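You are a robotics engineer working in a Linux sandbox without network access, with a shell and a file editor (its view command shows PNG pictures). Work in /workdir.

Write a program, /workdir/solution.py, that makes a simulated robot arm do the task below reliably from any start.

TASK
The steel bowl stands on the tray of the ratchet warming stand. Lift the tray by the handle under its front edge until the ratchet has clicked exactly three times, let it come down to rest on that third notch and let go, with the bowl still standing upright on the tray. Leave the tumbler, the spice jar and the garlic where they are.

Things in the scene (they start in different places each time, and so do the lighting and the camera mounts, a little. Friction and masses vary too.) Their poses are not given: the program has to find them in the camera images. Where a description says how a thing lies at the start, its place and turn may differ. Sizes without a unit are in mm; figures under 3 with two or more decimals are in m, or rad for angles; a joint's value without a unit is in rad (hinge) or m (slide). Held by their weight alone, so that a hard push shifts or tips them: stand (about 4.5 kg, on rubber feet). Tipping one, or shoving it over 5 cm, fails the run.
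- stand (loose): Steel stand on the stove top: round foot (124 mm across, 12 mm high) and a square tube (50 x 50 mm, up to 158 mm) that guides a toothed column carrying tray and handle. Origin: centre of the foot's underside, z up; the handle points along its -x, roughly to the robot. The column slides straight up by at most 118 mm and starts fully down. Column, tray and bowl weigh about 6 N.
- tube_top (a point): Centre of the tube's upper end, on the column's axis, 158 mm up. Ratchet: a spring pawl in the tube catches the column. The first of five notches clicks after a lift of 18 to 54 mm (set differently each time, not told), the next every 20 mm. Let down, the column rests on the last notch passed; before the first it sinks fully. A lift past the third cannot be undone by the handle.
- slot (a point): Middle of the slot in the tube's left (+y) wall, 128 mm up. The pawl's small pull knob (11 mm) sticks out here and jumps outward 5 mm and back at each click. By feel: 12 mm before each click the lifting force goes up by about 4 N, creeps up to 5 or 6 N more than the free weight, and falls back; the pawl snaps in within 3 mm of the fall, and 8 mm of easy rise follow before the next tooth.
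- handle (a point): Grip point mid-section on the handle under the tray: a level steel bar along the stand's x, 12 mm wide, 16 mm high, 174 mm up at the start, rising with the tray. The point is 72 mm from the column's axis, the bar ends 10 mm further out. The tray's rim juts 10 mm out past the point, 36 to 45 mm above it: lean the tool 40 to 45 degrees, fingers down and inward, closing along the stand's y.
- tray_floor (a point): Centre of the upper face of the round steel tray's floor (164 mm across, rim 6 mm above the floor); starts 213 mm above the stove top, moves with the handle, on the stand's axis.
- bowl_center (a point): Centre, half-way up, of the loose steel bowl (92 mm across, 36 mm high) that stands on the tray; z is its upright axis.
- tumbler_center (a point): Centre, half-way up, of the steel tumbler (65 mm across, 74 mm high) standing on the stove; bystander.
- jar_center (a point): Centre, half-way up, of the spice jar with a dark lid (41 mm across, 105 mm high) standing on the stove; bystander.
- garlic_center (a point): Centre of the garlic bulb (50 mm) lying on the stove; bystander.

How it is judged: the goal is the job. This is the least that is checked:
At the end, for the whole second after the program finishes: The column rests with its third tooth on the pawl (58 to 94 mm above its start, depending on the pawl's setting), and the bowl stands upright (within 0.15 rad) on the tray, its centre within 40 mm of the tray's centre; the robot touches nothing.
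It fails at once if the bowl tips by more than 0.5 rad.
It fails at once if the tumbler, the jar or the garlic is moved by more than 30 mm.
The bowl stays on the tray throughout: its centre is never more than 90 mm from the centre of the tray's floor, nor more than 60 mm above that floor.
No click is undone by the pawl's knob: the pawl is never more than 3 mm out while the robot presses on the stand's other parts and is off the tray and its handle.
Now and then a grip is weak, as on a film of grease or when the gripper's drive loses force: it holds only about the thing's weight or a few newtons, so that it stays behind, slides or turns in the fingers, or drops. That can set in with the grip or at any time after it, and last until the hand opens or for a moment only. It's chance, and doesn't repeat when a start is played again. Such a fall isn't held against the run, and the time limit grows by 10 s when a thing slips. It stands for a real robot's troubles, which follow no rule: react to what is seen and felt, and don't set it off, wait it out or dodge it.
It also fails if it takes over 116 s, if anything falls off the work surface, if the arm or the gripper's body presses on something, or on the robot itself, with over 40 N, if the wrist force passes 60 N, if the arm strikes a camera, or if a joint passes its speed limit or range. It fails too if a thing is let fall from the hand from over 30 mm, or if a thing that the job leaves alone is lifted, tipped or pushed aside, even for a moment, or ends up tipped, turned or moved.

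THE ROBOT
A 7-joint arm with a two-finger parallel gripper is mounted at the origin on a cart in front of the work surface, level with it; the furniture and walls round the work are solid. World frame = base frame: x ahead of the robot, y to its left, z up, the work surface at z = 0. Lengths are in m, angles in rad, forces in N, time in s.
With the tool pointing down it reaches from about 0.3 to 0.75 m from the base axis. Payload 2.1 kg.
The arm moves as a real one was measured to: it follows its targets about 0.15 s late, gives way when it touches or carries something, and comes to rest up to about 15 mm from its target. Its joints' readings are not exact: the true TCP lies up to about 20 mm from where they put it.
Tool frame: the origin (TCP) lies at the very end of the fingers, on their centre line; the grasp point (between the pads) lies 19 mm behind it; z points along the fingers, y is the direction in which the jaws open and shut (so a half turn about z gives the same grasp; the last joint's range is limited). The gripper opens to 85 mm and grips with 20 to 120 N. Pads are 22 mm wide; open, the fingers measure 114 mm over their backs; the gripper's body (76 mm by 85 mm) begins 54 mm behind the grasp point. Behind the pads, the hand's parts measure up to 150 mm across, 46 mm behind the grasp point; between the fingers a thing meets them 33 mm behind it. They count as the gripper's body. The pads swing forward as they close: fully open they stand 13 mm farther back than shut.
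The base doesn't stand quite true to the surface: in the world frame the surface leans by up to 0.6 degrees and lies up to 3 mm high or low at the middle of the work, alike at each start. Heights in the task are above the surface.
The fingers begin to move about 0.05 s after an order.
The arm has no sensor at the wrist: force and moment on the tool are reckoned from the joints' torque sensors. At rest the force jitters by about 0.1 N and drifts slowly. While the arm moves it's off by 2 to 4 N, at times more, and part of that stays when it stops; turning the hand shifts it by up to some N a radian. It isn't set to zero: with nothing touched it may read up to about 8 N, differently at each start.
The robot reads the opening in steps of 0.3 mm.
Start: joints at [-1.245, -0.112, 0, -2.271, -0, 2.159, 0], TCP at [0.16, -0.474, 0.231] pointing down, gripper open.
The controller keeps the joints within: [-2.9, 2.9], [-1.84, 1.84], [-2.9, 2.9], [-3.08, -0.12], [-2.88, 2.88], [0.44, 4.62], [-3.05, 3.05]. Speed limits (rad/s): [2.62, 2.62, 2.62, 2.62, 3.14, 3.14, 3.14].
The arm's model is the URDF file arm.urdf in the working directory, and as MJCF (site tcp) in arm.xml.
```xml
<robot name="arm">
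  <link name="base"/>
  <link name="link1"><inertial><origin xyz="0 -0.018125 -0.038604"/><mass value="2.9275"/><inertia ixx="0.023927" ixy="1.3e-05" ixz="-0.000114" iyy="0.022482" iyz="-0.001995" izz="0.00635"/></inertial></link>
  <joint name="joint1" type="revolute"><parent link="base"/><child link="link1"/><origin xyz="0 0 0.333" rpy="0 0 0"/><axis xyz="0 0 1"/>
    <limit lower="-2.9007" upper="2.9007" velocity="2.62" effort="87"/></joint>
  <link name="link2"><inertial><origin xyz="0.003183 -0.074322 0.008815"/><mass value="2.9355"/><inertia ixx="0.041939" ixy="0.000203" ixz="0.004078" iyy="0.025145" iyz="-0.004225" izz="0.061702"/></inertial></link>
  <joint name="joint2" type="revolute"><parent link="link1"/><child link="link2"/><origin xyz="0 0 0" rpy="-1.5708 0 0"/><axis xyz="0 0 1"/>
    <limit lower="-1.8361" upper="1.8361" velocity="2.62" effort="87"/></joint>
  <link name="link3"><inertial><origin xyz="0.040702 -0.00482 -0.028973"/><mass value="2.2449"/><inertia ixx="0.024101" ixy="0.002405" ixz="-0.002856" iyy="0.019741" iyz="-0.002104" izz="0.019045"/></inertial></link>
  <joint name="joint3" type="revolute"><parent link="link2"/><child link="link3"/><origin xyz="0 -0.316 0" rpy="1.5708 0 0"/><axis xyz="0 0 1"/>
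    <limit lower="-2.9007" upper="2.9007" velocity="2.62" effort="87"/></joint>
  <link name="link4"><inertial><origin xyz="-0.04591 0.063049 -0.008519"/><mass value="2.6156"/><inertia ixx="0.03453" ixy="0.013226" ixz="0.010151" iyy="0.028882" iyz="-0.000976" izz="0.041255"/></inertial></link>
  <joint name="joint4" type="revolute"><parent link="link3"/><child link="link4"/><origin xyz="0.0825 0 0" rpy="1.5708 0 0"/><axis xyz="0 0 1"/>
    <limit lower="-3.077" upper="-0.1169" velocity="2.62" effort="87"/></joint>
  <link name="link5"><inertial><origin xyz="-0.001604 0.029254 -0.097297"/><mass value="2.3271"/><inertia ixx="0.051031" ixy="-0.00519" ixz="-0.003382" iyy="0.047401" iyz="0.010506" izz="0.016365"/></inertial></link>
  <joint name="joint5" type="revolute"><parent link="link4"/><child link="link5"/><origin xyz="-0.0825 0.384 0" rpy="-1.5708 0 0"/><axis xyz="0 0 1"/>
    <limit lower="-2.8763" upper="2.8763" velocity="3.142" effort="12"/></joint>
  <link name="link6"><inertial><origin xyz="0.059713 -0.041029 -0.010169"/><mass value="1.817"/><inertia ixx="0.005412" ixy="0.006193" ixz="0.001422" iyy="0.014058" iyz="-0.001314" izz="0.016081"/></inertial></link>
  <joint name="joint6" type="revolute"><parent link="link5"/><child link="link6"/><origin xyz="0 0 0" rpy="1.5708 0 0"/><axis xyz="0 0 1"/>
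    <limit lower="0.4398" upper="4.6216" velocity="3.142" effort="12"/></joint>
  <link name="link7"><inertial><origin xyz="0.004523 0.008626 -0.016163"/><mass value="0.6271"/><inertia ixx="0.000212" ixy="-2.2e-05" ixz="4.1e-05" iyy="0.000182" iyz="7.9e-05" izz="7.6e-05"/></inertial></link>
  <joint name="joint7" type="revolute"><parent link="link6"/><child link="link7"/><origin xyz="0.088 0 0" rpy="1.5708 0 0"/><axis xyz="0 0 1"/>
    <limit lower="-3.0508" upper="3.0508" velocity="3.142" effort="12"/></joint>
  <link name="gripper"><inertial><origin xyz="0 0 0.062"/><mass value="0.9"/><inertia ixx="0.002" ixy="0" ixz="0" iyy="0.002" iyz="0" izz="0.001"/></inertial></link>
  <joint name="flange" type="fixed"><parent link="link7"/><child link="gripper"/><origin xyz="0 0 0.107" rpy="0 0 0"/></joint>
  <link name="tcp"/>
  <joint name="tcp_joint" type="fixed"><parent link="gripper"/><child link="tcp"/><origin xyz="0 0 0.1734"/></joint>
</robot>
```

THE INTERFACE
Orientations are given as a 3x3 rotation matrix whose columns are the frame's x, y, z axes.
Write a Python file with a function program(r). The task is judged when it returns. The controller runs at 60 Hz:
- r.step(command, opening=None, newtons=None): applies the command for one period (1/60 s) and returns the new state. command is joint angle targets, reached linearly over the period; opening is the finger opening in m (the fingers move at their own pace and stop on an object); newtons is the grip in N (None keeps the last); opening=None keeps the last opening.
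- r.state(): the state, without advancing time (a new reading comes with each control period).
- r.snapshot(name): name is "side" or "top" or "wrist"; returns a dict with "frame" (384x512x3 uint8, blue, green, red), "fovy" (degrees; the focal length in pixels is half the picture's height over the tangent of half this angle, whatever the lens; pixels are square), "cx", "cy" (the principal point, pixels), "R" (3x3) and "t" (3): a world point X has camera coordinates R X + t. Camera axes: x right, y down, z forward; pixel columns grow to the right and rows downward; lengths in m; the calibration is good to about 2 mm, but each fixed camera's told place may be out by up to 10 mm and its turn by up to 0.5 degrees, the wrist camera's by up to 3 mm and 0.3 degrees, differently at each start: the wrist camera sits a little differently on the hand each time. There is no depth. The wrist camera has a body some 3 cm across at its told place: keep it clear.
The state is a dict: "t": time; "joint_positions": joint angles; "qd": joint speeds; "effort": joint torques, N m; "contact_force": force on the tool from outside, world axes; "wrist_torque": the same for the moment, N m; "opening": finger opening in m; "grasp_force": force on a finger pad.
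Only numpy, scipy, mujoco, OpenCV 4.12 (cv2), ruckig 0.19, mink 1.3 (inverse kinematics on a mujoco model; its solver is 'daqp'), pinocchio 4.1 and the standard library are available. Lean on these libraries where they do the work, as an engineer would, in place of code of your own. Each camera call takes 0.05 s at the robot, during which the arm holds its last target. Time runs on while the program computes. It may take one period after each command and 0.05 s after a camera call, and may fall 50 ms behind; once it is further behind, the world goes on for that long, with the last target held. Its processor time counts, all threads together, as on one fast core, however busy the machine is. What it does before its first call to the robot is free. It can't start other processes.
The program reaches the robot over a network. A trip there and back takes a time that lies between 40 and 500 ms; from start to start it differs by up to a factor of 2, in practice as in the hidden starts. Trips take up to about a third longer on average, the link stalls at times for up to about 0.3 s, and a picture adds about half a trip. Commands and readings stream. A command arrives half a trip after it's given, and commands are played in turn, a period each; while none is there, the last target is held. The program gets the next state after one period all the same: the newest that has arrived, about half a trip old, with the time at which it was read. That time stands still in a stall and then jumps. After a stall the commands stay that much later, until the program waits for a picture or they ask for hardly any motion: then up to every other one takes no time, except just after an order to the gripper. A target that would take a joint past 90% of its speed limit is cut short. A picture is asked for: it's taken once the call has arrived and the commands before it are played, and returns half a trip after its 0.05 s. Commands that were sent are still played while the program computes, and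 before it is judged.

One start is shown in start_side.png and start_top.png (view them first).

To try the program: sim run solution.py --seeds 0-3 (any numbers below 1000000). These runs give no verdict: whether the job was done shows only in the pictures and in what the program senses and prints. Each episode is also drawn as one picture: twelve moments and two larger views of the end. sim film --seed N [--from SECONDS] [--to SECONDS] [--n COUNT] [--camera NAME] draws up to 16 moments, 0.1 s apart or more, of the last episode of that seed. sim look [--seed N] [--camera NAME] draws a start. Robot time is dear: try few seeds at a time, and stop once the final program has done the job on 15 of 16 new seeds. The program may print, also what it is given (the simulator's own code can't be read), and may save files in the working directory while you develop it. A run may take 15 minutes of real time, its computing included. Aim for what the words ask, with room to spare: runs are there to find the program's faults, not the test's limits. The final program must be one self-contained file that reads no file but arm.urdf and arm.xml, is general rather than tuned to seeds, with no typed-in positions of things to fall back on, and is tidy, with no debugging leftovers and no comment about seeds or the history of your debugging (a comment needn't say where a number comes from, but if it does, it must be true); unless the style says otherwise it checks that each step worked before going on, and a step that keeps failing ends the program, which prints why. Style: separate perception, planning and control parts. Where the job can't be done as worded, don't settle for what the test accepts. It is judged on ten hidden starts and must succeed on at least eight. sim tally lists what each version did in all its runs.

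```bash
cd /workdir; ls -la; cat arm.xml; sim --help; nproc
```

View /workdir/start_side.png

View /workdir/start_top.png

```text
total 616
drwxr-xr-x  3 agent agent   4096 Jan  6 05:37 .
drwxr-xr-x 23 root  root    4096 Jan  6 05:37 ..
-rw-r--r--  1 agent agent   3548 Jan  1  1970 arm.urdf
-rw-r--r--  1 agent agent   2521 Jan  1  1970 arm.xml
drwxr-xr-x  2 agent agent   4096 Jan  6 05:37 pics
-rw-r--r--  1 agent agent 278508 Jan  1  1970 start_side.png
-rw-r--r--  1 agent agent 330852 Jan  1  1970 start_top.png
<mujoco model="arm">
  <compiler angle="radian" eulerseq="XYZ"/>
  <worldbody>
    <body name="link1" pos="0 0 0.333" euler="0 0 0">
      <joint name="joint1" axis="0 0 1" range="-2.9007 2.9007" armature="0.135"/>
      <inertial pos="0 -0.018125 -0.038604" mass="2.9275" fullinertia="0.023927 0.022482 0.00635 1.3e-05 -0.000114 -0.001995"/>
      <body name="link2" pos="0 0 0" euler="-1.5708 0 0">
        <joint name="joint2" axis="0 0 1" range="-1.8361 1.8361" armature="0.271"/>
        <inertial pos="0.003183 -0.074322 0.008815" mass="2.9355" fullinertia="0.041939 0.025145 0.061702 0.000203 0.004078 -0.004225"/>
        <body name="link3" pos="0 -0.316 0" euler="1.5708 0 0">
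          <joint name="joint3" axis="0 0 1" range="-2.9007 2.9007" armature="0.0984"/>
          <inertial pos="0.040702 -0.00482 -0.028973" mass="2.2449" fullinertia="0.024101 0.019741 0.019045 0.002405 -0.002856 -0.002104"/>
          <body name="link4" pos="0.0825 0 0" euler="1.5708 0 0">
            <joint name="joint4" axis="0 0 1" range="-3.077 -0.1169" armature="0.0771"/>
            <inertial pos="-0.04591 0.063049 -0.008519" mass="2.6156" fullinertia="0.03453 0.028882 0.041255 0.013226 0.010151 -0.000976"/>
            <body name="link5" pos="-0.0825 0.384 0" euler="-1.5708 0 0">
              <joint name="joint5" axis="0 0 1" range="-2.8763 2.8763" armature="0.0378"/>
              <inertial pos="-0.001604 0.029254 -0.097297" mass="2.3271" fullinertia="0.051031 0.047401 0.016365 -0.00519 -0.003382 0.010506"/>
              <body name="link6" pos="0 0 0" euler="1.5708 0 0">
                <joint name="joint6" axis="0 0 1" range="0.4398 4.6216" armature="0.0402"/>
                <inertial pos="0.059713 -0.041029 -0.010169" mass="1.817" fullinertia="0.005412 0.014058 0.016081 0.006193 0.001422 -0.001314"/>
                <body name="link7" pos="0.088 0 0" euler="1.5708 0 0">
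                  <joint name="joint7" axis="0 0 1" range="-3.0508 3.0508" armature="0.0228"/>
                  <inertial pos="0.004523 0.008626 -0.016163" mass="0.6271" fullinertia="0.000212 0.000182 7.6e-05 -2.2e-05 4.1e-05 7.9e-05"/>
                  <body name="gripper" pos="0 0 0.107" euler="0 0 0">
                    <inertial pos="0 0 0.062" mass="0.9" diaginertia="0.002 0.002 0.001"/>
                    <site name="tcp" pos="0 0 0.1734"/>
                  </body>
                </body>
              </body>
            </body>
          </body>
        </body>
      </body>
    </body>
  </worldbody>
</mujoco>usage: sim [-h] {run,look,film,tally} ...

positional arguments:
  {run,look,film,tally}

options:
  -h, --help            show this help message and exit
4
```

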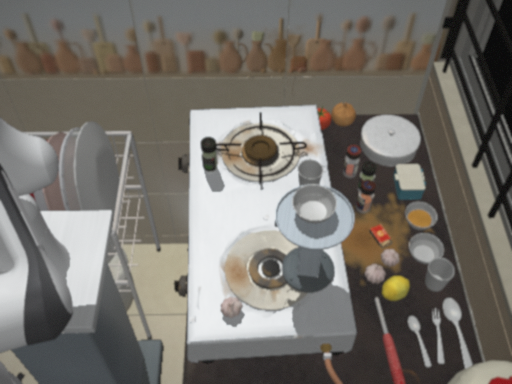

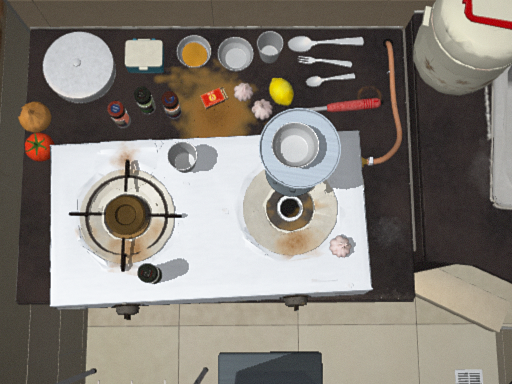

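```bash
cd /workdir; for c in run look film tally; do sim $c --help; done; ls pics
cat > probe.py <<'E'
import numpy as np, cv2, pickle, time
def program(r):
    s=r.state(); print(s)
    d={}
    for n in ("side","top","wrist"):
        p=r.snapshot(n); d[n]=p
        print(n,{k:np.round(v,4).tolist() for k,v in p.items() if k!='frame'}, -np.array(p['R']).T@p['t'], r.state()['t'])
    d['s']=r.state()
    pickle.dump(d,open('data/p_%d.pkl'%(int(d['top']['frame'].sum())%100000),'wb'))
E
mkdir -p data; sim run probe.py --seeds 0-5; ls data pics
```

```text
usage: sim run [-h] [--seeds SEEDS] [--film] program

positional arguments:
  program

options:
  -h, --help     show this help message and exit
  --seeds SEEDS
  --film
usage: sim look [-h] [--seed SEED] [--camera CAMERA]

options:
  -h, --help       show this help message and exit
  --seed SEED
  --camera CAMERA
usage: sim film [-h] [--seed SEED] [--from START] [--to STOP] [--n N]
                [--camera CAMERA]

options:
  -h, --help       show this help message and exit
  --seed SEED
  --from START
  --to STOP
  --n N
  --camera CAMERA
usage: sim tally [-h] [program]

positional arguments:
  program

options:
  -h, --help  show this help message and exit
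seed 0: ran (2.68 s)
  peaks (forces smoothed over 0.04 s; joint_speed as a share of its limit): {'wrist_N': 0.05, 'joint_speed': 0.0}
  printed:
    {'t': 0.0, 'joint_positions': array([-1.24500232e+00, -1.08076544e-01,  4.30993741e-06, -2.27013784e+00,
           -1.79971087e-07,  2.15930459e+00,  4.31158259e-06]), 'qd': array([-0.00213533, -0.00103039, -0.00148168, -0.00048497,  0.00100039,
            0.00310726, -0.00048414]), 'effort': array([ -1.4135094 , -29.87820497,  -1.5022918 ,  25.74137299,
             0.39026578,   3.29812976,   0.06103937]), 'contact_force': array([ 2.06215927,  2.49398092, -4.08367806]), 'wrist_torque': array([ 0.38706264, -0.15049942,  0.10216259]), 'grasp_force': 0.0, 'opening': 0.08544900000000001}
    side {'fovy': 36.3932, 'cx': 264.6168, 'cy': 189.8314, 'R': [[0.9966, -0.0805, -0.0198], [-0.0755, -0.7822, -0.6185], [0.0343, 0.6178, -0.7855]], 't': [-0.5028, 0.1961, 1.3607]} [ 0.46913747 -0.72780423  1.18019721] 0.3083
    top {'fovy': 33.0552, 'cx': 251.4295, 'cy': 195.7061, 'R': [[-0.0002, -1.0, 0.0056], [-0.9879, -0.0007, -0.1553], [0.1553, -0.0056, -0.9879]], 't': [0.1039, 0.5567, 1.385]} [0.33485473 0.11195848 1.45407741] 0.7917
    wrist {'fovy': 64.6527, 'cx': 261.5001, 'cy': 189.2656, 'R': [[0.9473, 0.3204, -0.0002], [0.304, -0.8987, 0.3162], [0.1011, -0.2996, -0.9487]], 't': [-0.0219, -0.5146, 0.2214]} [ 0.15478802 -0.38907832  0.3727379 ] 1.2333
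seed 1: ran (3.43 s)
  peaks (forces smoothed over 0.04 s; joint_speed as a share of its limit): {'wrist_N': 0.05, 'joint_speed': 0.0}
  printed:
    {'t': 0.0, 'joint_positions': array([-1.24499959e+00, -1.08074042e-01,  5.02829370e-07, -2.27014056e+00,
            5.91196151e-07,  2.15931181e+00, -1.08429237e-06]), 'qd': array([-0.0018357 , -0.00026944,  0.00242753,  0.0012876 ,  0.00125759,
            0.00155197,  0.00010288]), 'effort': array([  0.65026852, -28.39007414,   0.55106607,  22.81286348,
             0.70978497,   2.17955525,  -0.06072813]), 'contact_force': array([-0.03458803, -3.42531048, -1.0813003 ]), 'wrist_torque': array([-0.00512997, -0.00284031, -0.01303793]), 'grasp_force': 0.0, 'opening': 0.08544900000000001}
    side {'fovy': 36.3932, 'cx': 264.6168, 'cy': 189.8314, 'R': [[0.9985, -0.0537, -0.0099], [-0.0491, -0.8021, -0.5951], [0.024, 0.5947, -0.8036]], 't': [-0.513, 0.1603, 1.3858]} [ 0.48686643 -0.72313945  1.20383686] 0.4667
    top {'fovy': 33.0552, 'cx': 251.4295, 'cy': 195.7061, 'R': [[-0.019, -0.9998, 0.0053], [-0.9912, 0.0181, -0.1315], [0.1313, -0.0077, -0.9913]], 't': [0.1014, 0.515, 1.3914]} [0.32967253 0.1027491  1.44645993] 1.2667
    wrist {'fovy': 64.6527, 'cx': 261.5001, 'cy': 189.2656, 'R': [[0.9473, 0.3204, -0.0002], [0.304, -0.8987, 0.3162], [0.1011, -0.2996, -0.9487]], 't': [-0.0219, -0.5146, 0.2214]} [ 0.15478817 -0.38907829  0.37273796] 1.8667
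seed 2: ran (2.56 s)
  peaks (forces smoothed over 0.04 s; joint_speed as a share of its limit): {'wrist_N': 0.05, 'joint_speed': 0.0}
  printed:
    {'t': 0.0, 'joint_positions': array([-1.24499592e+00, -1.08073949e-01,  2.25859978e-06, -2.27013809e+00,
           -2.37888509e-06,  2.15931400e+00,  7.35032143e-07]), 'qd': array([ 0.00119093,  0.00054808,  0.00144317, -0.00197874,  0.00100465,
            0.00050649, -0.00053049]), 'effort': array([ 1.89562192e-01, -2.95438709e+01,  1.13772479e-01,  2.47531495e+01,
            4.41078794e-01,  2.72110164e+00, -1.96645789e-02]), 'contact_force': array([-0.16732008, -0.44383971, -3.78333005]), 'wrist_torque': array([ 0.09038297, -0.2851752 ,  0.0275896 ]), 'grasp_force': 0.0, 'opening': 0.08544900000000001}
    side {'fovy': 36.3932, 'cx': 264.6168, 'cy': 189.8314, 'R': [[0.9975, -0.07, -0.0085], [-0.0597, -0.7753, -0.6288], [0.0375, 0.6278, -0.7775]], 't': [-0.5325, 0.2212, 1.3698]} [ 0.49304588 -0.72574373  1.199632  ] 0.3083
    top {'fovy': 33.0552, 'cx': 251.4295, 'cy': 195.7061, 'R': [[-0.0298, -0.9995, -0.0046], [-0.9878, 0.0301, -0.1531], [0.1531, -0.0, -0.9882]], 't': [0.1097, 0.5393, 1.4135]} [0.31950047 0.09343707 1.47984826] 0.725
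    wrist {'fovy': 64.6527, 'cx': 261.5001, 'cy': 189.2656, 'R': [[0.9473, 0.3204, -0.0002], [0.304, -0.8987, 0.3162], [0.1011, -0.2996, -0.9487]], 't': [-0.0219, -0.5146, 0.2214]} [ 0.15478806 -0.38907826  0.37273786] 1.1417
seed 3: ran (2.78 s)
  peaks (forces smoothed over 0.04 s; joint_speed as a share of its limit): {'wrist_N': 0.05, 'joint_speed': 0.0}
  printed:
    {'t': 0.0, 'joint_positions': array([-1.24499856e+00, -1.08074440e-01, -4.68022354e-07, -2.27013841e+00,
            4.26537114e-06,  2.15931038e+00,  1.59585179e-06]), 'qd': array([ 1.21389724e-04,  9.52467233e-04, -1.89098881e-04, -1.50167228e-03,
            1.19579634e-05, -1.25003153e-03, -7.97692696e-04]), 'effort': array([-8.07169978e-01, -2.68224436e+01, -9.16516766e-01,  2.24574448e+01,
            5.52662363e-01,  2.28046232e+00,  1.75644749e-02]), 'contact_force': array([1.49571207, 0.68947726, 1.49812939]), 'wrist_torque': array([-0.01527671, -0.10889013,  0.05686112]), 'grasp_force': 0.0, 'opening': 0.08544900000000001}
    side {'fovy': 36.3932, 'cx': 264.6168, 'cy': 189.8314, 'R': [[0.9981, -0.0585, 0.0182], [-0.035, -0.7881, -0.6145], [0.0503, 0.6127, -0.7887]], 't': [-0.5321, 0.1795, 1.3656]} [ 0.46868715 -0.72642409  1.19706572] 0.3333
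    top {'fovy': 33.0552, 'cx': 251.4295, 'cy': 195.7061, 'R': [[-0.0122, -0.9999, 0.0016], [-0.9903, 0.0119, -0.1385], [0.1385, -0.0032, -0.9904]], 't': [0.095, 0.534, 1.4137]} [0.33427654 0.09323764 1.47390013] 0.8083
    wrist {'fovy': 64.6527, 'cx': 261.5001, 'cy': 189.2656, 'R': [[0.9473, 0.3204, -0.0002], [0.304, -0.8987, 0.3162], [0.1011, -0.2996, -0.9487]], 't': [-0.0219, -0.5146, 0.2214]} [ 0.15478805 -0.38907836  0.37273796] 1.3333
seed 4: ran (2.97 s)
  peaks (forces smoothed over 0.04 s; joint_speed as a share of its limit): {'wrist_N': 0.05, 'joint_speed': 0.0}
  printed:
    {'t': 0.0, 'joint_positions': array([-1.24499895e+00, -1.08073927e-01,  1.48771855e-06, -2.27013622e+00,
            1.16065507e-06,  2.15931019e+00, -4.32821661e-06]), 'qd': array([-6.78764559e-04, -1.09169018e-03, -7.25413231e-04, -1.72983859e-06,
            7.97804813e-04, -4.13765820e-04, -8.03005266e-04]), 'effort': array([  2.15057094, -28.12546356,   1.9906488 ,  23.74097365,
             1.52038197,   2.60511357,   0.16740362]), 'contact_force': array([-4.51123061, -1.00998732, -1.0009122 ]), 'wrist_torque': array([-0.18248108,  0.62958404,  0.23049867]), 'grasp_force': 0.0, 'opening': 0.08544900000000001}
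    side {'fovy': 36.3932, 'cx': 264.6168, 'cy': 189.8314, 'R': [[0.9983, -0.0569, 0.0095], [-0.0394, -0.7923, -0.6088], [0.0422, 0.6074, -0.7933]], 't': [-0.5275, 0.179, 1.3748]} [ 0.47569975 -0.7232437   1.20452753] 0.4083
    top {'fovy': 33.0552, 'cx': 251.4295, 'cy': 195.7061, 'R': [[-0.0352, -0.9994, 0.0071], [-0.9869, 0.0337, -0.1575], [0.1572, -0.0125, -0.9875]], 't': [0.1018, 0.552, 1.3723]} [0.33267525 0.10035572 1.44131391] 0.9
    wrist {'fovy': 64.6527, 'cx': 261.5001, 'cy': 189.2656, 'R': [[0.9473, 0.3204, -0.0002], [0.304, -0.8987, 0.3162], [0.1011, -0.2996, -0.9487]], 't': [-0.0219, -0.5146, 0.2214]} [ 0.15478827 -0.38907822  0.37273792] 1.5
seed 5: ran (3.31 s)
  peaks (forces smoothed over 0.04 s; joint_speed as a share of its limit): {'wrist_N': 0.05, 'joint_speed': 0.0}
  printed:
    {'t': 0.0, 'joint_positions': array([-1.24499836e+00, -1.08076822e-01,  7.77881858e-07, -2.27014257e+00,
            1.67924574e-06,  2.15930676e+00, -5.15504676e-06]), 'qd': array([-0.00109134, -0.00199808,  0.00083833, -0.00051691,  0.00091512,
           -0.00258756, -0.00199098]), 'effort': array([  0.84862558, -27.33045738,   0.69913275,  21.96638064,
             0.85006952,   1.36444318,  -0.36667889]), 'contact_force': array([-0.0405889 , -2.71100134, -0.75111569]), 'wrist_torque': array([-0.94630807,  0.10545809, -0.31901419]), 'grasp_force': 0.0, 'opening': 0.08544900000000001}
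    side {'fovy': 36.3932, 'cx': 264.6168, 'cy': 189.8314, 'R': [[0.9991, -0.0405, -0.0131], [-0.0397, -0.7762, -0.6293], [0.0153, 0.6292, -0.7771]], 't': [-0.5092, 0.2002, 1.3804]} [ 0.49560401 -0.73377025  1.19196354] 0.525
    top {'fovy': 33.0552, 'cx': 251.4295, 'cy': 195.7061, 'R': [[-0.0224, -0.9997, 0.0047], [-0.9863, 0.0213, -0.1637], [0.1636, -0.0083, -0.9865]], 't': [0.0998, 0.5431, 1.403]} [0.30839728 0.09993284 1.4725352 ] 1.175
    wrist {'fovy': 64.6527, 'cx': 261.5001, 'cy': 189.2656, 'R': [[0.9473, 0.3204, -0.0002], [0.304, -0.8987, 0.3162], [0.1011, -0.2996, -0.9487]], 't': [-0.0219, -0.5146, 0.2214]} [ 0.15478797 -0.38907836  0.37273788] 1.8
6 run
data:
p_14027.pkl
p_29766.pkl
p_60683.pkl
p_85451.pkl
p_87425.pkl
p_97602.pkl

pics:
```

```bash
cd /workdir; cat > v.py <<'E'
import pickle,glob,cv2,numpy as np
D=[pickle.load(open(f,'rb')) for f in sorted(glob.glob('data/p_*'))]
for n in ('top','side'):
    I=[d[n]['frame'] for d in D]
    cv2.imwrite(f'data/{n}.png',np.vstack([np.hstack(I[:3]),np.hstack(I[3:6])]))
cv2.imwrite('data/wrist.png',D[0]['wrist']['frame'])
E
python3 v.py; find . -newer probe.py -type f
```

View /workdir/data/top.png

View /workdir/data/side.png

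View /workdir/data/wrist.png

```text
./v.py
./data/wrist.png
./data/p_85451.pkl
./data/p_60683.pkl
./data/p_97602.pkl
./data/top.png
./data/p_87425.pkl
./data/p_29766.pkl
./data/p_14027.pkl
./data/side.png
```

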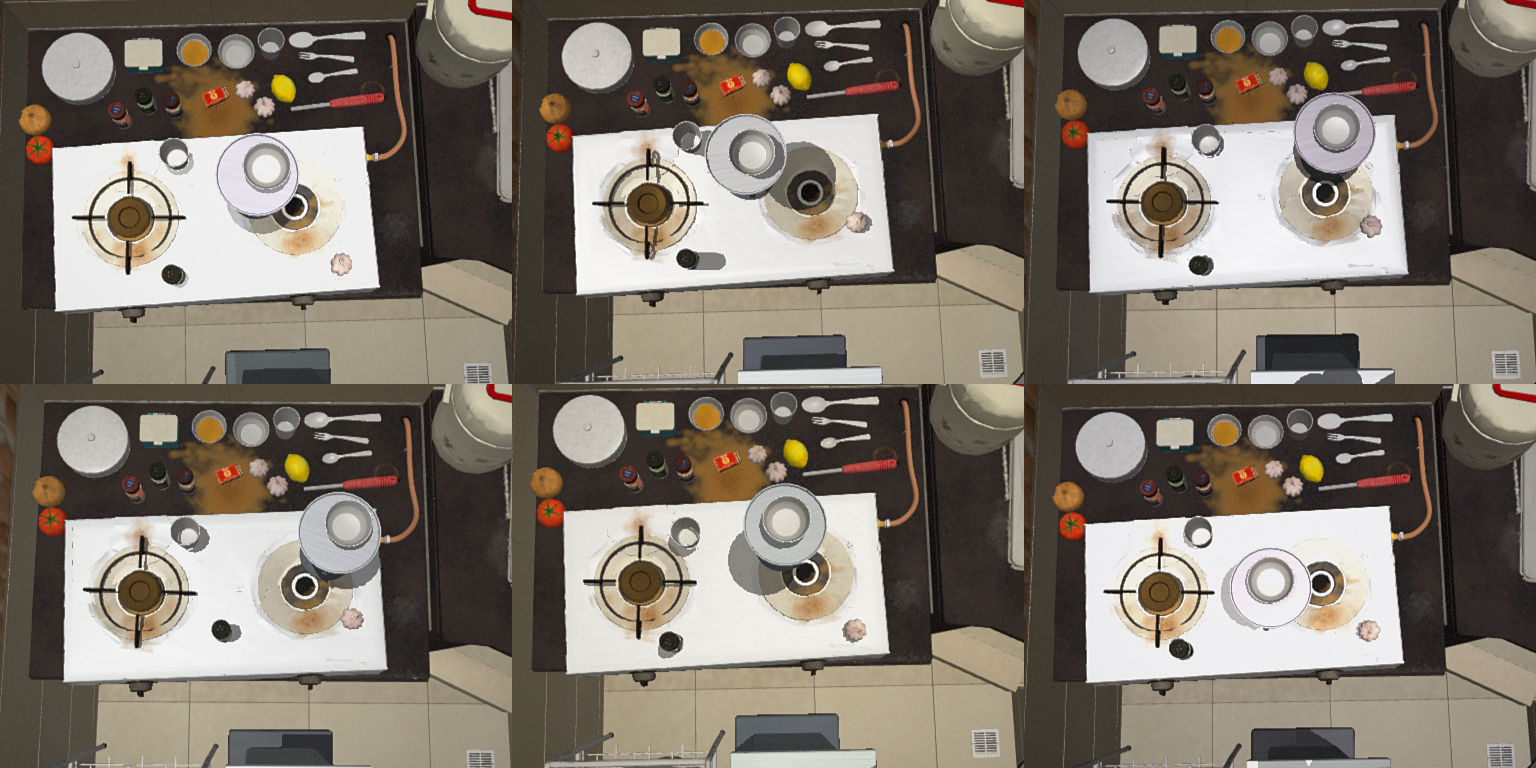

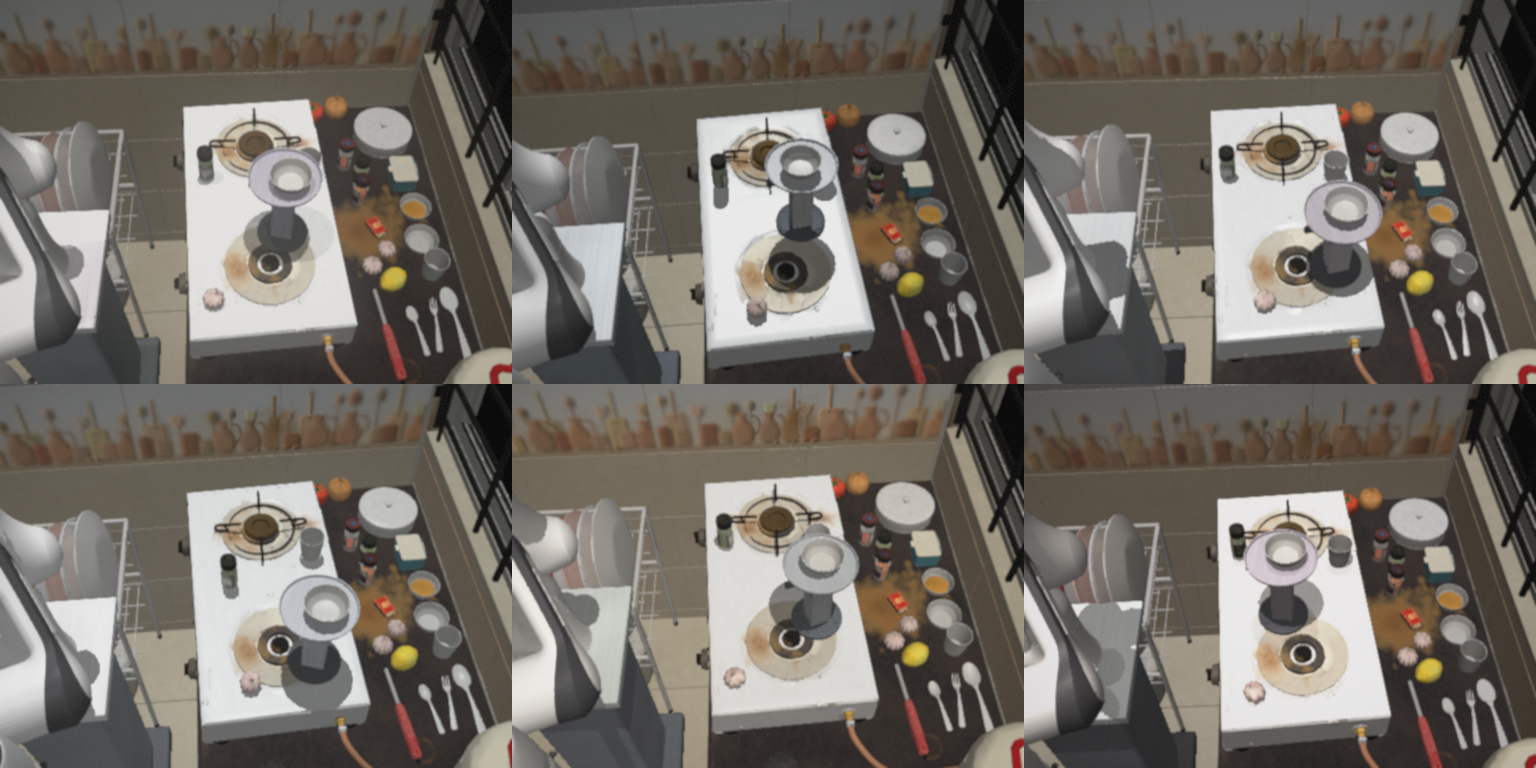

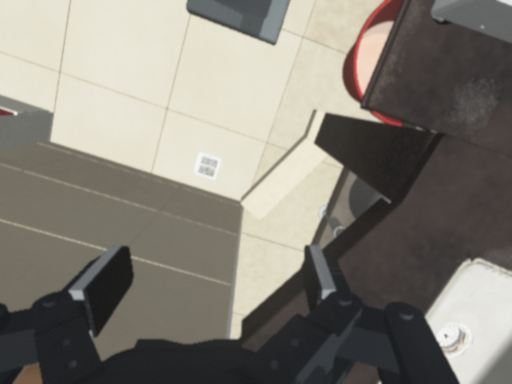

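```bash
cd /workdir; cat > t1.py <<'E'
import pickle,glob,cv2,numpy as np,time,mujoco
from scipy.optimize import least_squares
from scipy.spatial.transform import Rotation as Ro
D=[pickle.load(open(f,'rb')) for f in sorted(glob.glob('data/p_*'))]
def proj(p,X):
    f=192/np.tan(np.radians(p['fovy'])/2); c=X@np.array(p['R']).T+p['t']
    return c[...,:2]/c[...,2:]*f+[p['cx'],p['cy']]
def score(p,C,s):
    g=cv2.GaussianBlur(p['frame'].astype(np.float32),(0,0),s)
    gx=cv2.Sobel(g,-1,1,0)/8;gy=cv2.Sobel(g,-1,0,1)/8
    a=np.linspace(0,2*np.pi,48,endpoint=False);u=np.c_[np.cos(a),np.sin(a),0*a]
    P=proj(p,C[:,None]+.082*u).astype(np.float32);T=np.roll(P,1,1)-np.roll(P,-1,1);T/=np.linalg.norm(T,axis=2,keepdims=True)
    X=cv2.remap(gx,P,None,1);Y=cv2.remap(gy,P,None,1)
    n=np.linalg.norm(X*T[...,1:]-Y*T[...,:1],axis=2);t=np.linalg.norm(X*T[...,:1]+Y*T[...,1:],axis=2)
    return ((n*n-t*t)/(n*n+t*t+4)).mean(1)
out=[]
for d in D:
    t=time.time()
    C=np.array([[x,y,.219] for x in np.arange(.3,.8,.004) for y in np.arange(-.35,.5,.004)])
    s=score(d['top'],C,1.); c=C[s.argmax()]; far=np.linalg.norm(C-c,axis=1)>.03
    s2=score(d['side'],C,1.); c2=C[s2.argmax()]
    print(c,s.max(),s[far].max(),c2,s2.max(),s2[far].max(),time.time()-t)
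    col=[]
    for n,cc in(('top',c),('side',c2)):
        u=proj(d[n],cc).astype(int);col.append(cv2.resize(d[n]['frame'][u[1]-50:u[1]+90,u[0]-60:u[0]+60],None,fx=2.5,fy=2.5,interpolation=cv2.INTER_CUBIC))
    out.append(np.vstack(col))
cv2.imwrite('data/a.png',np.hstack(out))
m=mujoco.MjModel.from_xml_path('arm.xml');dd=mujoco.MjData(m)
def fk(q):
    dd.qpos[:]=q;mujoco.mj_kinematics(m,dd);return dd.site_xpos[0].copy(),dd.site_xmat[0].reshape(3,3).copy()
p,R=fk(D[0]['s']['joint_positions']);w=D[0]['wrist'];print(R.T@(-np.array(w['R']).T@w['t']-p),R.T@np.array(w['R']).T)
lo,hi=m.jnt_range.T
for x in(.48,.5,.53,.6):
  for yaw in (0,.4):
   for lean in (40,45):
    a=np.radians(lean);Rz=Ro.from_euler('z',yaw).as_matrix()
    Rt=Rz@np.array([[np.cos(a),0,np.sin(a)],[0,-1,0],[np.sin(a),0,-np.cos(a)]]);pt=np.array([x,0,0])+Rz@[-.075,0,.173]+.019*Rt[:,2]
    def res(q):
        p,R=fk(q);return np.r_[(p-pt)*1000,300*Ro.from_matrix(R@Rt.T).as_rotvec(),.1*q[[2,4]],5*np.maximum(0,.2-np.minimum(q-lo,hi-q))]
    for s in(-1,1):
        o=least_squares(res,[0,-.5,0,-2.7,s*.5,3,0],bounds=(lo,hi));print(x,yaw,lean,o.x.round(2),round(o.cost,4))
E
python3 t1.py
```

View /workdir/data/a.png

```text
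[0.572 0.074 0.219] 0.8403132 0.67778325 [0.572 0.062 0.219] 0.70240474 0.6278291 0.3469502925872803
[0.6   0.126 0.219] 0.84531146 0.6830724 [0.604 0.134 0.219] 0.7846112 0.5132293 0.2785768508911133
[ 0.64  -0.03   0.219] 0.87106913 0.7309713 [ 0.64  -0.026  0.219] 0.811117 0.72079927 0.27153778076171875
[ 0.628 -0.066  0.219] 0.91472965 0.6864114 [ 0.612 -0.062  0.219] 0.8943856 0.686971 0.2714097499847412
[0.6   0.05  0.219] 0.88597983 0.7227015 [0.612 0.03  0.219] 0.7842679 0.6282632 0.27004313468933105
[0.504 0.102 0.219] 0.7937121 0.73747826 [0.5   0.102 0.219] 0.6951912 0.5756838 0.26714587211608887
[-0.08219763 -0.02211291 -0.14265093] [[-3.52333301e-04  9.47820720e-01  3.18803636e-01]
 [-9.99999920e-01 -3.94171859e-04  6.67212645e-05]
 [ 1.88903219e-04 -3.18803587e-01  9.47820783e-01]]
0.48 0 40 [-1.7  -1.22  1.36 -2.93 -1.12  4.43  1.44] 0.0562
0.48 0 40 [ 1.7  -1.22 -1.36 -2.93  1.12  4.43 -1.44] 0.0562
0.48 0 45 [-1.69 -1.19  1.42 -3.01 -0.95  4.44  1.33] 0.2269
0.48 0 45 [ 1.69 -1.19 -1.42 -3.01  0.95  4.44 -1.33] 0.2269
0.48 0.4 40 [ 0.79 -0.68 -1.47 -2.9  -1.55  3.09  0.37] 0.0275
0.48 0.4 40 [ 0.39 -0.43 -0.42 -2.9   1.58  3.03 -1.99] 0.0178
0.48 0.4 45 [-0.96 -0.03  0.31 -2.92 -1.31  3.84  0.35] 0.0278
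0.48 0.4 45 [ 1.36 -1.64 -1.32 -2.87  1.27  4.25 -2.35] 0.0167
0.5 0 40 [-1.71 -1.15  1.38 -2.88 -1.12  4.36  1.43] 0.0158
0.5 0 40 [ 1.71 -1.15 -1.38 -2.88  1.12  4.36 -1.43] 0.0158
0.5 0 45 [-1.72 -1.2   1.44 -2.94 -0.95  4.43  1.37] 0.0674
0.5 0 45 [ 1.72 -1.2  -1.44 -2.94  0.95  4.43 -1.37] 0.0674
0.5 0.4 40 [ 0.92 -0.56 -0.94 -2.88  1.29  3.28 -1.82] 0.0127
0.5 0.4 40 [ 0.92 -0.56 -0.94 -2.88  1.29  3.28 -1.82] 0.0127
0.5 0.4 45 [ 1.   -0.12 -1.61 -2.88 -1.26  3.71  0.29] 0.0211
0.5 0.4 45 [ 1.23 -1.05 -1.25 -2.88  1.26  3.72 -2.07] 0.0159
0.53 0 40 [-1.51 -0.49  1.24 -2.88 -1.04  3.79  1.03] 0.0132
0.53 0 40 [ 1.51 -0.49 -1.24 -2.88  1.04  3.79 -1.03] 0.0132
0.53 0 45 [-1.73 -0.97  1.46 -2.88 -0.94  4.23  1.25] 0.0151
0.53 0 45 [ 1.73 -0.97 -1.46 -2.88  0.94  4.23 -1.25] 0.0151
0.53 0.4 40 [ 1.03 -0.53 -1.11 -2.88  0.79  3.3  -1.39] 0.0093
0.53 0.4 40 [ 1.03 -0.53 -1.11 -2.88  0.79  3.3  -1.39] 0.0093
0.53 0.4 45 [ 1.1  -0.37 -1.63 -2.88 -0.93  3.49 -0.06] 0.0178
0.53 0.4 45 [ 1.19 -0.76 -1.27 -2.88  0.94  3.49 -1.66] 0.0124
0.6 0 40 [-0.   -0.01  0.   -2.8   0.    3.49 -0.  ] 0.0
0.6 0 40 [-0.   -0.01  0.   -2.8   0.    3.49 -0.  ] 0.0
0.6 0 45 [-0.    0.05 -0.   -2.83  0.    3.66 -0.  ] 0.0
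0.6 0 45 [-0.    0.05 -0.   -2.83  0.    3.66 -0.  ] 0.0
0.6 0.4 40 [ 1.38 -0.45 -1.51 -2.72  0.28  3.29 -0.95] 0.0119
0.6 0.4 40 [ 1.38 -0.45 -1.51 -2.72  0.28  3.29 -0.95] 0.0119
0.6 0.4 45 [-0.49  0.2   0.03 -2.54 -1.3   3.73  0.56] 0.0085
0.6 0.4 45 [ 1.42 -0.58 -1.56 -2.75  0.32  3.41 -1.08] 0.0127
```

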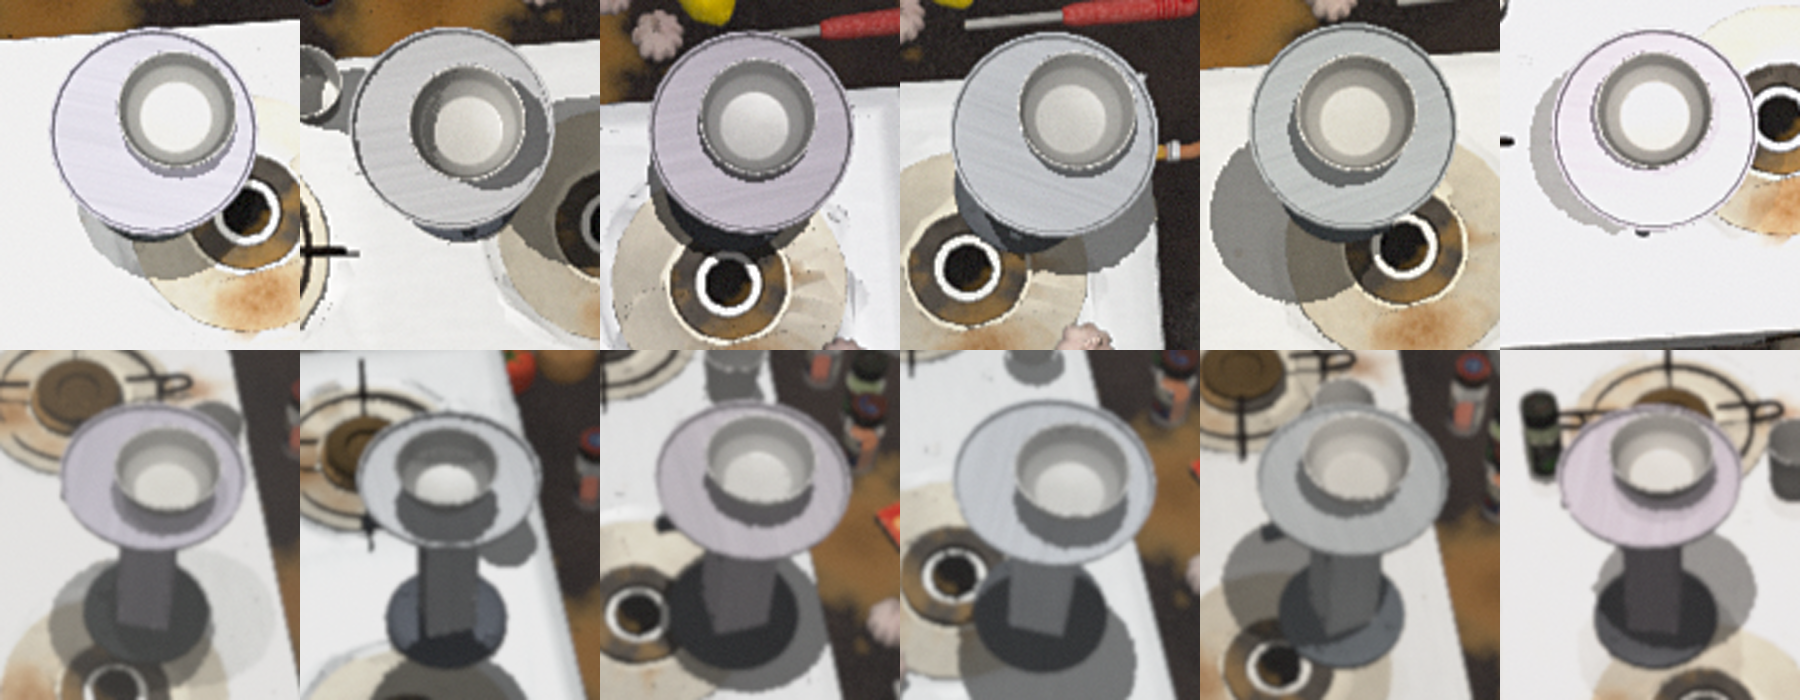

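```bash
cd /workdir; cat > t2.py <<'E'
import numpy as np,mujoco
from scipy.optimize import least_squares
from scipy.spatial.transform import Rotation as Ro
np.set_printoptions(suppress=True,linewidth=150)
m=mujoco.MjModel.from_xml_path('arm.xml');dd=mujoco.MjData(m)
def fk(q):
    dd.qpos[:]=q;mujoco.mj_kinematics(m,dd);return dd.site_xpos[0].copy(),dd.site_xmat[0].reshape(3,3).copy()
lo,hi=m.jnt_range.T
rng=np.random.default_rng(0)
for x,yaw,back,up in((.5,0,0,0),(.5,0,.06,0),(.5,0,0,.1),(.5,0,.06,.1),(.5,.3,0,0),(.57,0,.06,0)):
    print('--',x,yaw,back,up)
    a=np.radians(43);Rz=Ro.from_euler('z',yaw).as_matrix()
    Rt=Rz@np.array([[np.cos(a),0,np.sin(a)],[0,-1,0],[np.sin(a),0,-np.cos(a)]]);pt=np.array([x,0,0])+Rz@[-.075,0,.173+up]+(.019-back)*Rt[:,2]
    for q7 in np.arange(-2.8 if yaw else 0,2.9,.4):
        def res(q):
            p,R=fk(np.r_[q,q7]);return np.r_[(p-pt)*1000,300*Ro.from_matrix(R@Rt.T).as_rotvec()]
        S=[]
        for k in range(14):
            o=least_squares(res,rng.uniform(lo,hi)[:6],bounds=(lo[:6],hi[:6]),max_nfev=50)
            if o.cost<1e-4 and abs(o.x[0])<2.3 and abs(o.x[2])<2.2 and all(abs(o.x-s).max()>.05 for s in S):
                S.append(o.x);q=np.r_[o.x,q7];fk(q);mujoco.mj_comPos(m,dd);J=np.zeros((6,7));mujoco.mj_jacSite(m,dd,J[:3],J[3:],0);J[3:]*=.3
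                print(q.round(2),'marg %.2f sv %.3f'%(np.minimum(q-lo,hi-q).min(),np.linalg.svd(J)[1][-1]),'elbow',dd.xpos[4].round(2),'wrist',dd.xpos[6].round(2))
E
python3 t2.py
```

```bash
cd /workdir; time (for s in $(seq 10 29); do sim look --seed $s --camera top; done) | tail -3; ls pics
```

```text
-- 0.5 0 0 0
[-1.35 -0.47  1.12 -3.04 -0.83  3.84  0.8 ] marg 0.04 sv 0.041 elbow [0.05 0.12 0.63] wrist [ 0.2  -0.06  0.32]
[ 1.79  0.47 -2.03 -3.04 -0.83  3.84  0.8 ] marg 0.04 sv 0.041 elbow [0.05 0.12 0.63] wrist [ 0.2  -0.06  0.32]
[-1.63 -0.89  1.35 -2.96 -1.02  4.17  1.2 ] marg 0.12 sv 0.065 elbow [0.1  0.23 0.55] wrist [ 0.22 -0.08  0.34]
[ 1.51  0.89 -1.79 -2.96 -1.02  4.17  1.2 ] marg 0.12 sv 0.065 elbow [0.1  0.23 0.55] wrist [ 0.22 -0.08  0.34]
[ 0.99 -1.22 -1.45 -2.96 -2.13  2.32  1.2 ] marg 0.12 sv 0.095 elbow [-0.09 -0.29  0.45] wrist [ 0.22 -0.08  0.34]
[ 0.88 -0.69 -1.22 -2.87 -2.18  2.77  1.6 ] marg 0.20 sv 0.065 elbow [-0.05 -0.19  0.6 ] wrist [ 0.25 -0.09  0.37]
[-2.27  0.69  1.93 -2.87 -2.18  2.77  1.6 ] marg 0.20 sv 0.065 elbow [-0.05 -0.19  0.6 ] wrist [ 0.25 -0.09  0.37]
[ 0.68 -0.44 -0.94 -2.8  -2.38  2.97  2.  ] marg 0.28 sv 0.049 elbow [-0.03 -0.11  0.64] wrist [ 0.27 -0.08  0.39]
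[ 0.46 -0.33 -0.64 -2.74 -2.64  3.06  2.4 ] marg 0.24 sv 0.042 elbow [-0.01 -0.06  0.65] wrist [ 0.29 -0.06  0.41]
-- 0.5 0 0.06 0
[-1.07 -0.68  0.66 -3.05 -1.36  3.81  1.2 ] marg 0.02 sv 0.045 elbow [-0.03  0.16  0.62] wrist [ 0.18 -0.08  0.39]
[ 0.47 -0.85 -0.9  -3.05 -1.79  2.82  1.2 ] marg 0.02 sv 0.046 elbow [-0.15 -0.15  0.58] wrist [ 0.18 -0.08  0.39]
[ 0.07 -0.58 -0.45 -2.96 -2.    3.17  1.6 ] marg 0.12 sv 0.025 elbow [-0.11 -0.04  0.64] wrist [ 0.21 -0.09  0.41]
[-0.01 -0.53 -0.3  -2.87 -2.3   3.23  2.  ] marg 0.20 sv 0.036 elbow [-0.09 -0.02  0.65] wrist [ 0.23 -0.08  0.43]
[-0.02 -0.51 -0.19 -2.81 -2.6   3.26  2.4 ] marg 0.27 sv 0.046 elbow [-0.08 -0.01  0.65] wrist [ 0.25 -0.06  0.45]
-- 0.5 0 0 0.1
[ 0.04 -0.69 -0.21 -3.06 -0.58  3.12  0.4 ] marg 0.02 sv 0.065 elbow [-0.14 -0.02  0.63] wrist [ 0.19 -0.03  0.41]
[ 0.23 -0.71 -0.5  -2.98 -1.14  3.01  0.8 ] marg 0.09 sv 0.046 elbow [-0.14 -0.07  0.62] wrist [ 0.2  -0.06  0.42]
[ 1.58  1.06 -2.14 -2.78 -1.48  4.28  1.6 ] marg 0.30 sv 0.094 elbow [0.07 0.26 0.53] wrist [ 0.25 -0.09  0.47]
[-1.16 -0.7   0.72 -2.78 -1.67  3.85  1.6 ] marg 0.30 sv 0.059 elbow [-0.01  0.17  0.61] wrist [ 0.25 -0.09  0.47]
[-0.49 -0.49  0.18 -2.69 -2.16  3.49  2.  ] marg 0.39 sv 0.037 elbow [-0.06  0.05  0.65] wrist [ 0.27 -0.08  0.49]
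[-0.28 -0.46  0.07 -2.62 -2.52  3.43  2.4 ] marg 0.36 sv 0.045 elbow [-0.06  0.02  0.65] wrist [ 0.29 -0.06  0.51]
[-0.12 -0.44  0.02 -2.57 -2.86  3.42  2.8 ] marg 0.02 sv 0.052 elbow [-0.06  0.01  0.65] wrist [ 0.31 -0.03  0.52]
-- 0.5 0 0.06 0.1
[ 0.64 -1.31 -0.77 -3.02 -1.27  2.34  0.8 ] marg 0.06 sv 0.100 elbow [-0.2  -0.22  0.47] wrist [ 0.16 -0.06  0.47]
[-0.81 -0.74  0.37 -2.71 -2.13  3.79  2.  ] marg 0.36 sv 0.073 elbow [-0.09  0.13  0.62] wrist [ 0.23 -0.08  0.53]
[-0.44 -0.65  0.16 -2.64 -2.51  3.63  2.4 ] marg 0.37 sv 0.073 elbow [-0.11  0.07  0.63] wrist [ 0.25 -0.06  0.55]
[-0.19 -0.63  0.06 -2.59 -2.85  3.58  2.8 ] marg 0.02 sv 0.078 elbow [-0.12  0.03  0.64] wrist [ 0.27 -0.03  0.56]
-- 0.5 0.3 0 0
[ 0.78 -0.4  -0.83 -2.7   2.38  3.16 -2.8 ] marg 0.25 sv 0.044 elbow [-0.01 -0.09  0.65] wrist [ 0.31 -0.03  0.42]
[ 0.43 -0.34 -0.43 -2.78  2.1   3.04 -2.4 ] marg 0.30 sv 0.037 elbow [-0.02 -0.05  0.66] wrist [ 0.29 -0.    0.41]
[-1.73  1.29  1.83 -2.87  1.21  4.09 -2.  ] marg 0.20 sv 0.070 elbow [ 0.03 -0.31  0.44] wrist [0.26 0.01 0.39]
[ 1.42 -1.29 -1.31 -2.87  1.21  4.09 -2.  ] marg 0.20 sv 0.070 elbow [ 0.03 -0.31  0.44] wrist [0.26 0.01 0.39]
[-0.73 -0.46  0.75 -2.87  1.93  2.66 -2.  ] marg 0.20 sv 0.067 elbow [-0.03  0.1   0.64] wrist [0.26 0.01 0.39]
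[-1.96  0.81  1.97 -2.96  1.04  3.65 -1.6 ] marg 0.11 sv 0.044 elbow [-0.01 -0.22  0.57] wrist [0.23 0.01 0.37]
[ 1.19 -0.81 -1.17 -2.96  1.04  3.65 -1.6 ] marg 0.11 sv 0.044 elbow [-0.01 -0.22  0.57] wrist [0.23 0.01 0.37]
[-1.28 -1.31  1.37 -2.96  2.1   1.85 -1.6 ] marg 0.11 sv 0.101 elbow [-0.01  0.31  0.43] wrist [0.23 0.01 0.37]
[ 1.01 -0.64 -1.09 -3.04  0.65  3.52 -1.2 ] marg 0.04 sv 0.047 elbow [-0.02 -0.17  0.61] wrist [ 0.21 -0.    0.34]
[-2.13  0.64  2.05 -3.04  0.65  3.52 -1.2 ] marg 0.04 sv 0.047 elbow [-0.02 -0.17  0.61] wrist [ 0.21 -0.    0.34]
[ 0.76 -0.41 -1.15 -3.07 -0.35  3.49 -0.4 ] marg 0.01 sv 0.046 elbow [-0.02 -0.12  0.64] wrist [ 0.19 -0.06  0.31]
[ 0.65 -0.27 -1.14 -3.01 -0.81  3.55 -0.  ] marg 0.06 sv 0.035 elbow [ 0.   -0.09  0.65] wrist [ 0.2  -0.09  0.3 ]
[ 0.85 -1.73 -1.7  -2.93 -2.    2.15  0.4 ] marg 0.11 sv 0.103 elbow [-0.14 -0.29  0.27] wrist [ 0.21 -0.13  0.31]
[-0.85 -0.08  0.32 -2.93 -1.14  3.75  0.4 ] marg 0.15 sv 0.042 elbow [ 0.05 -0.02  0.65] wrist [ 0.21 -0.13  0.31]
[-2.3   1.73  1.44 -2.93 -2.    2.15  0.4 ] marg 0.11 sv 0.103 elbow [-0.14 -0.29  0.27] wrist [ 0.21 -0.13  0.31]
[-2.04 -0.72  1.52 -2.84 -1.18  4.35  0.8 ] marg 0.24 sv 0.074 elbow [0.17 0.15 0.57] wrist [ 0.23 -0.15  0.32]
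[ 0.92 -0.92 -1.55 -2.84 -1.97  2.86  0.8 ] marg 0.24 sv 0.057 elbow [-0.09 -0.25  0.53] wrist [ 0.23 -0.15  0.32]
[-2.22  0.92  1.59 -2.84 -1.97  2.86  0.8 ] marg 0.24 sv 0.057 elbow [-0.09 -0.25  0.53] wrist [ 0.23 -0.15  0.32]
[ 0.94 -0.64 -1.49 -2.75 -2.2   3.1   1.2 ] marg 0.33 sv 0.061 elbow [-0.04 -0.2   0.59] wrist [ 0.26 -0.16  0.34]
[-2.2   0.64  1.65 -2.75 -2.2   3.1   1.2 ] marg 0.33 sv 0.061 elbow [-0.04 -0.2   0.59] wrist [ 0.26 -0.16  0.34]
[ 0.96 -0.55 -1.43 -2.68 -2.49  3.18  1.6 ] marg 0.39 sv 0.073 elbow [-0.02 -0.17  0.61] wrist [ 0.29 -0.16  0.37]
[-2.19  0.55  1.72 -2.68 -2.49  3.18  1.6 ] marg 0.39 sv 0.073 elbow [-0.02 -0.17  0.61] wrist [ 0.29 -0.16  0.37]
[-2.18  0.5   1.8  -2.63 -2.79  3.21  2.  ] marg 0.09 sv 0.072 elbow [-0.01 -0.16  0.62] wrist [ 0.31 -0.14  0.39]
-- 0.57 0 0.06 0
[-0.   -0.35  0.   -3.04 -0.    3.44  0.  ] marg 0.04 sv 0.045 elbow [-0.03  0.    0.66] wrist [0.21 0.   0.35]
[-0.32 -0.34  0.17 -3.01 -0.5   3.46  0.4 ] marg 0.06 sv 0.036 elbow [-0.02  0.02  0.66] wrist [ 0.22 -0.03  0.35]
[-0.72 -0.36  0.46 -2.95 -0.94  3.53  0.8 ] marg 0.13 sv 0.029 elbow [-0.01  0.06  0.65] wrist [ 0.23 -0.06  0.37]
[-2.13  1.06  1.86 -2.86 -1.91  2.44  1.2 ] marg 0.22 sv 0.091 elbow [-0.07 -0.27  0.51] wrist [ 0.25 -0.08  0.39]
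[ 1.02 -1.06 -1.28 -2.86 -1.91  2.44  1.2 ] marg 0.22 sv 0.091 elbow [-0.07 -0.27  0.51] wrist [ 0.25 -0.08  0.39]
[-1.33 -0.56  0.99 -2.86 -1.23  3.79  1.2 ] marg 0.22 sv 0.047 elbow [0.04 0.14 0.62] wrist [ 0.25 -0.08  0.39]
[ 0.6  -0.46 -0.86 -2.76 -1.98  3.02  1.6 ] marg 0.31 sv 0.037 elbow [-0.04 -0.1   0.64] wrist [ 0.28 -0.09  0.41]
[ 1.37  1.32 -1.85 -2.76 -1.16  4.5   1.6 ] marg 0.12 sv 0.102 elbow [0.14 0.28 0.43] wrist [ 0.28 -0.09  0.41]
[-1.77 -1.32  1.3  -2.76 -1.16  4.5   1.6 ] marg 0.12 sv 0.102 elbow [0.14 0.28 0.43] wrist [ 0.28 -0.09  0.41]
[ 0.29 -0.32 -0.52 -2.68 -2.26  3.17  2.  ] marg 0.40 sv 0.028 elbow [-0.02 -0.05  0.66] wrist [ 0.3  -0.08  0.43]
[ 0.14 -0.28 -0.3  -2.61 -2.57  3.22  2.4 ] marg 0.31 sv 0.029 elbow [-0.01 -0.03  0.66] wrist [ 0.32 -0.06  0.45]
```

```text
picture: /workdir/pics/look_18.png
picture: /workdir/pics/look_19.png
picture: /workdir/pics/look_20.png
look_1.png
look_10.png
look_11.png
look_12.png
look_13.png
look_14.png
look_15.png
look_16.png
look_17.png
look_18.png
look_19.png
look_2.png
look_20.png
look_3.png
look_4.png
look_5.png
look_6.png
look_7.png
look_8.png
look_9.png

real	0m44.493s
user	0m0.409s
sys	0m0.084s
```

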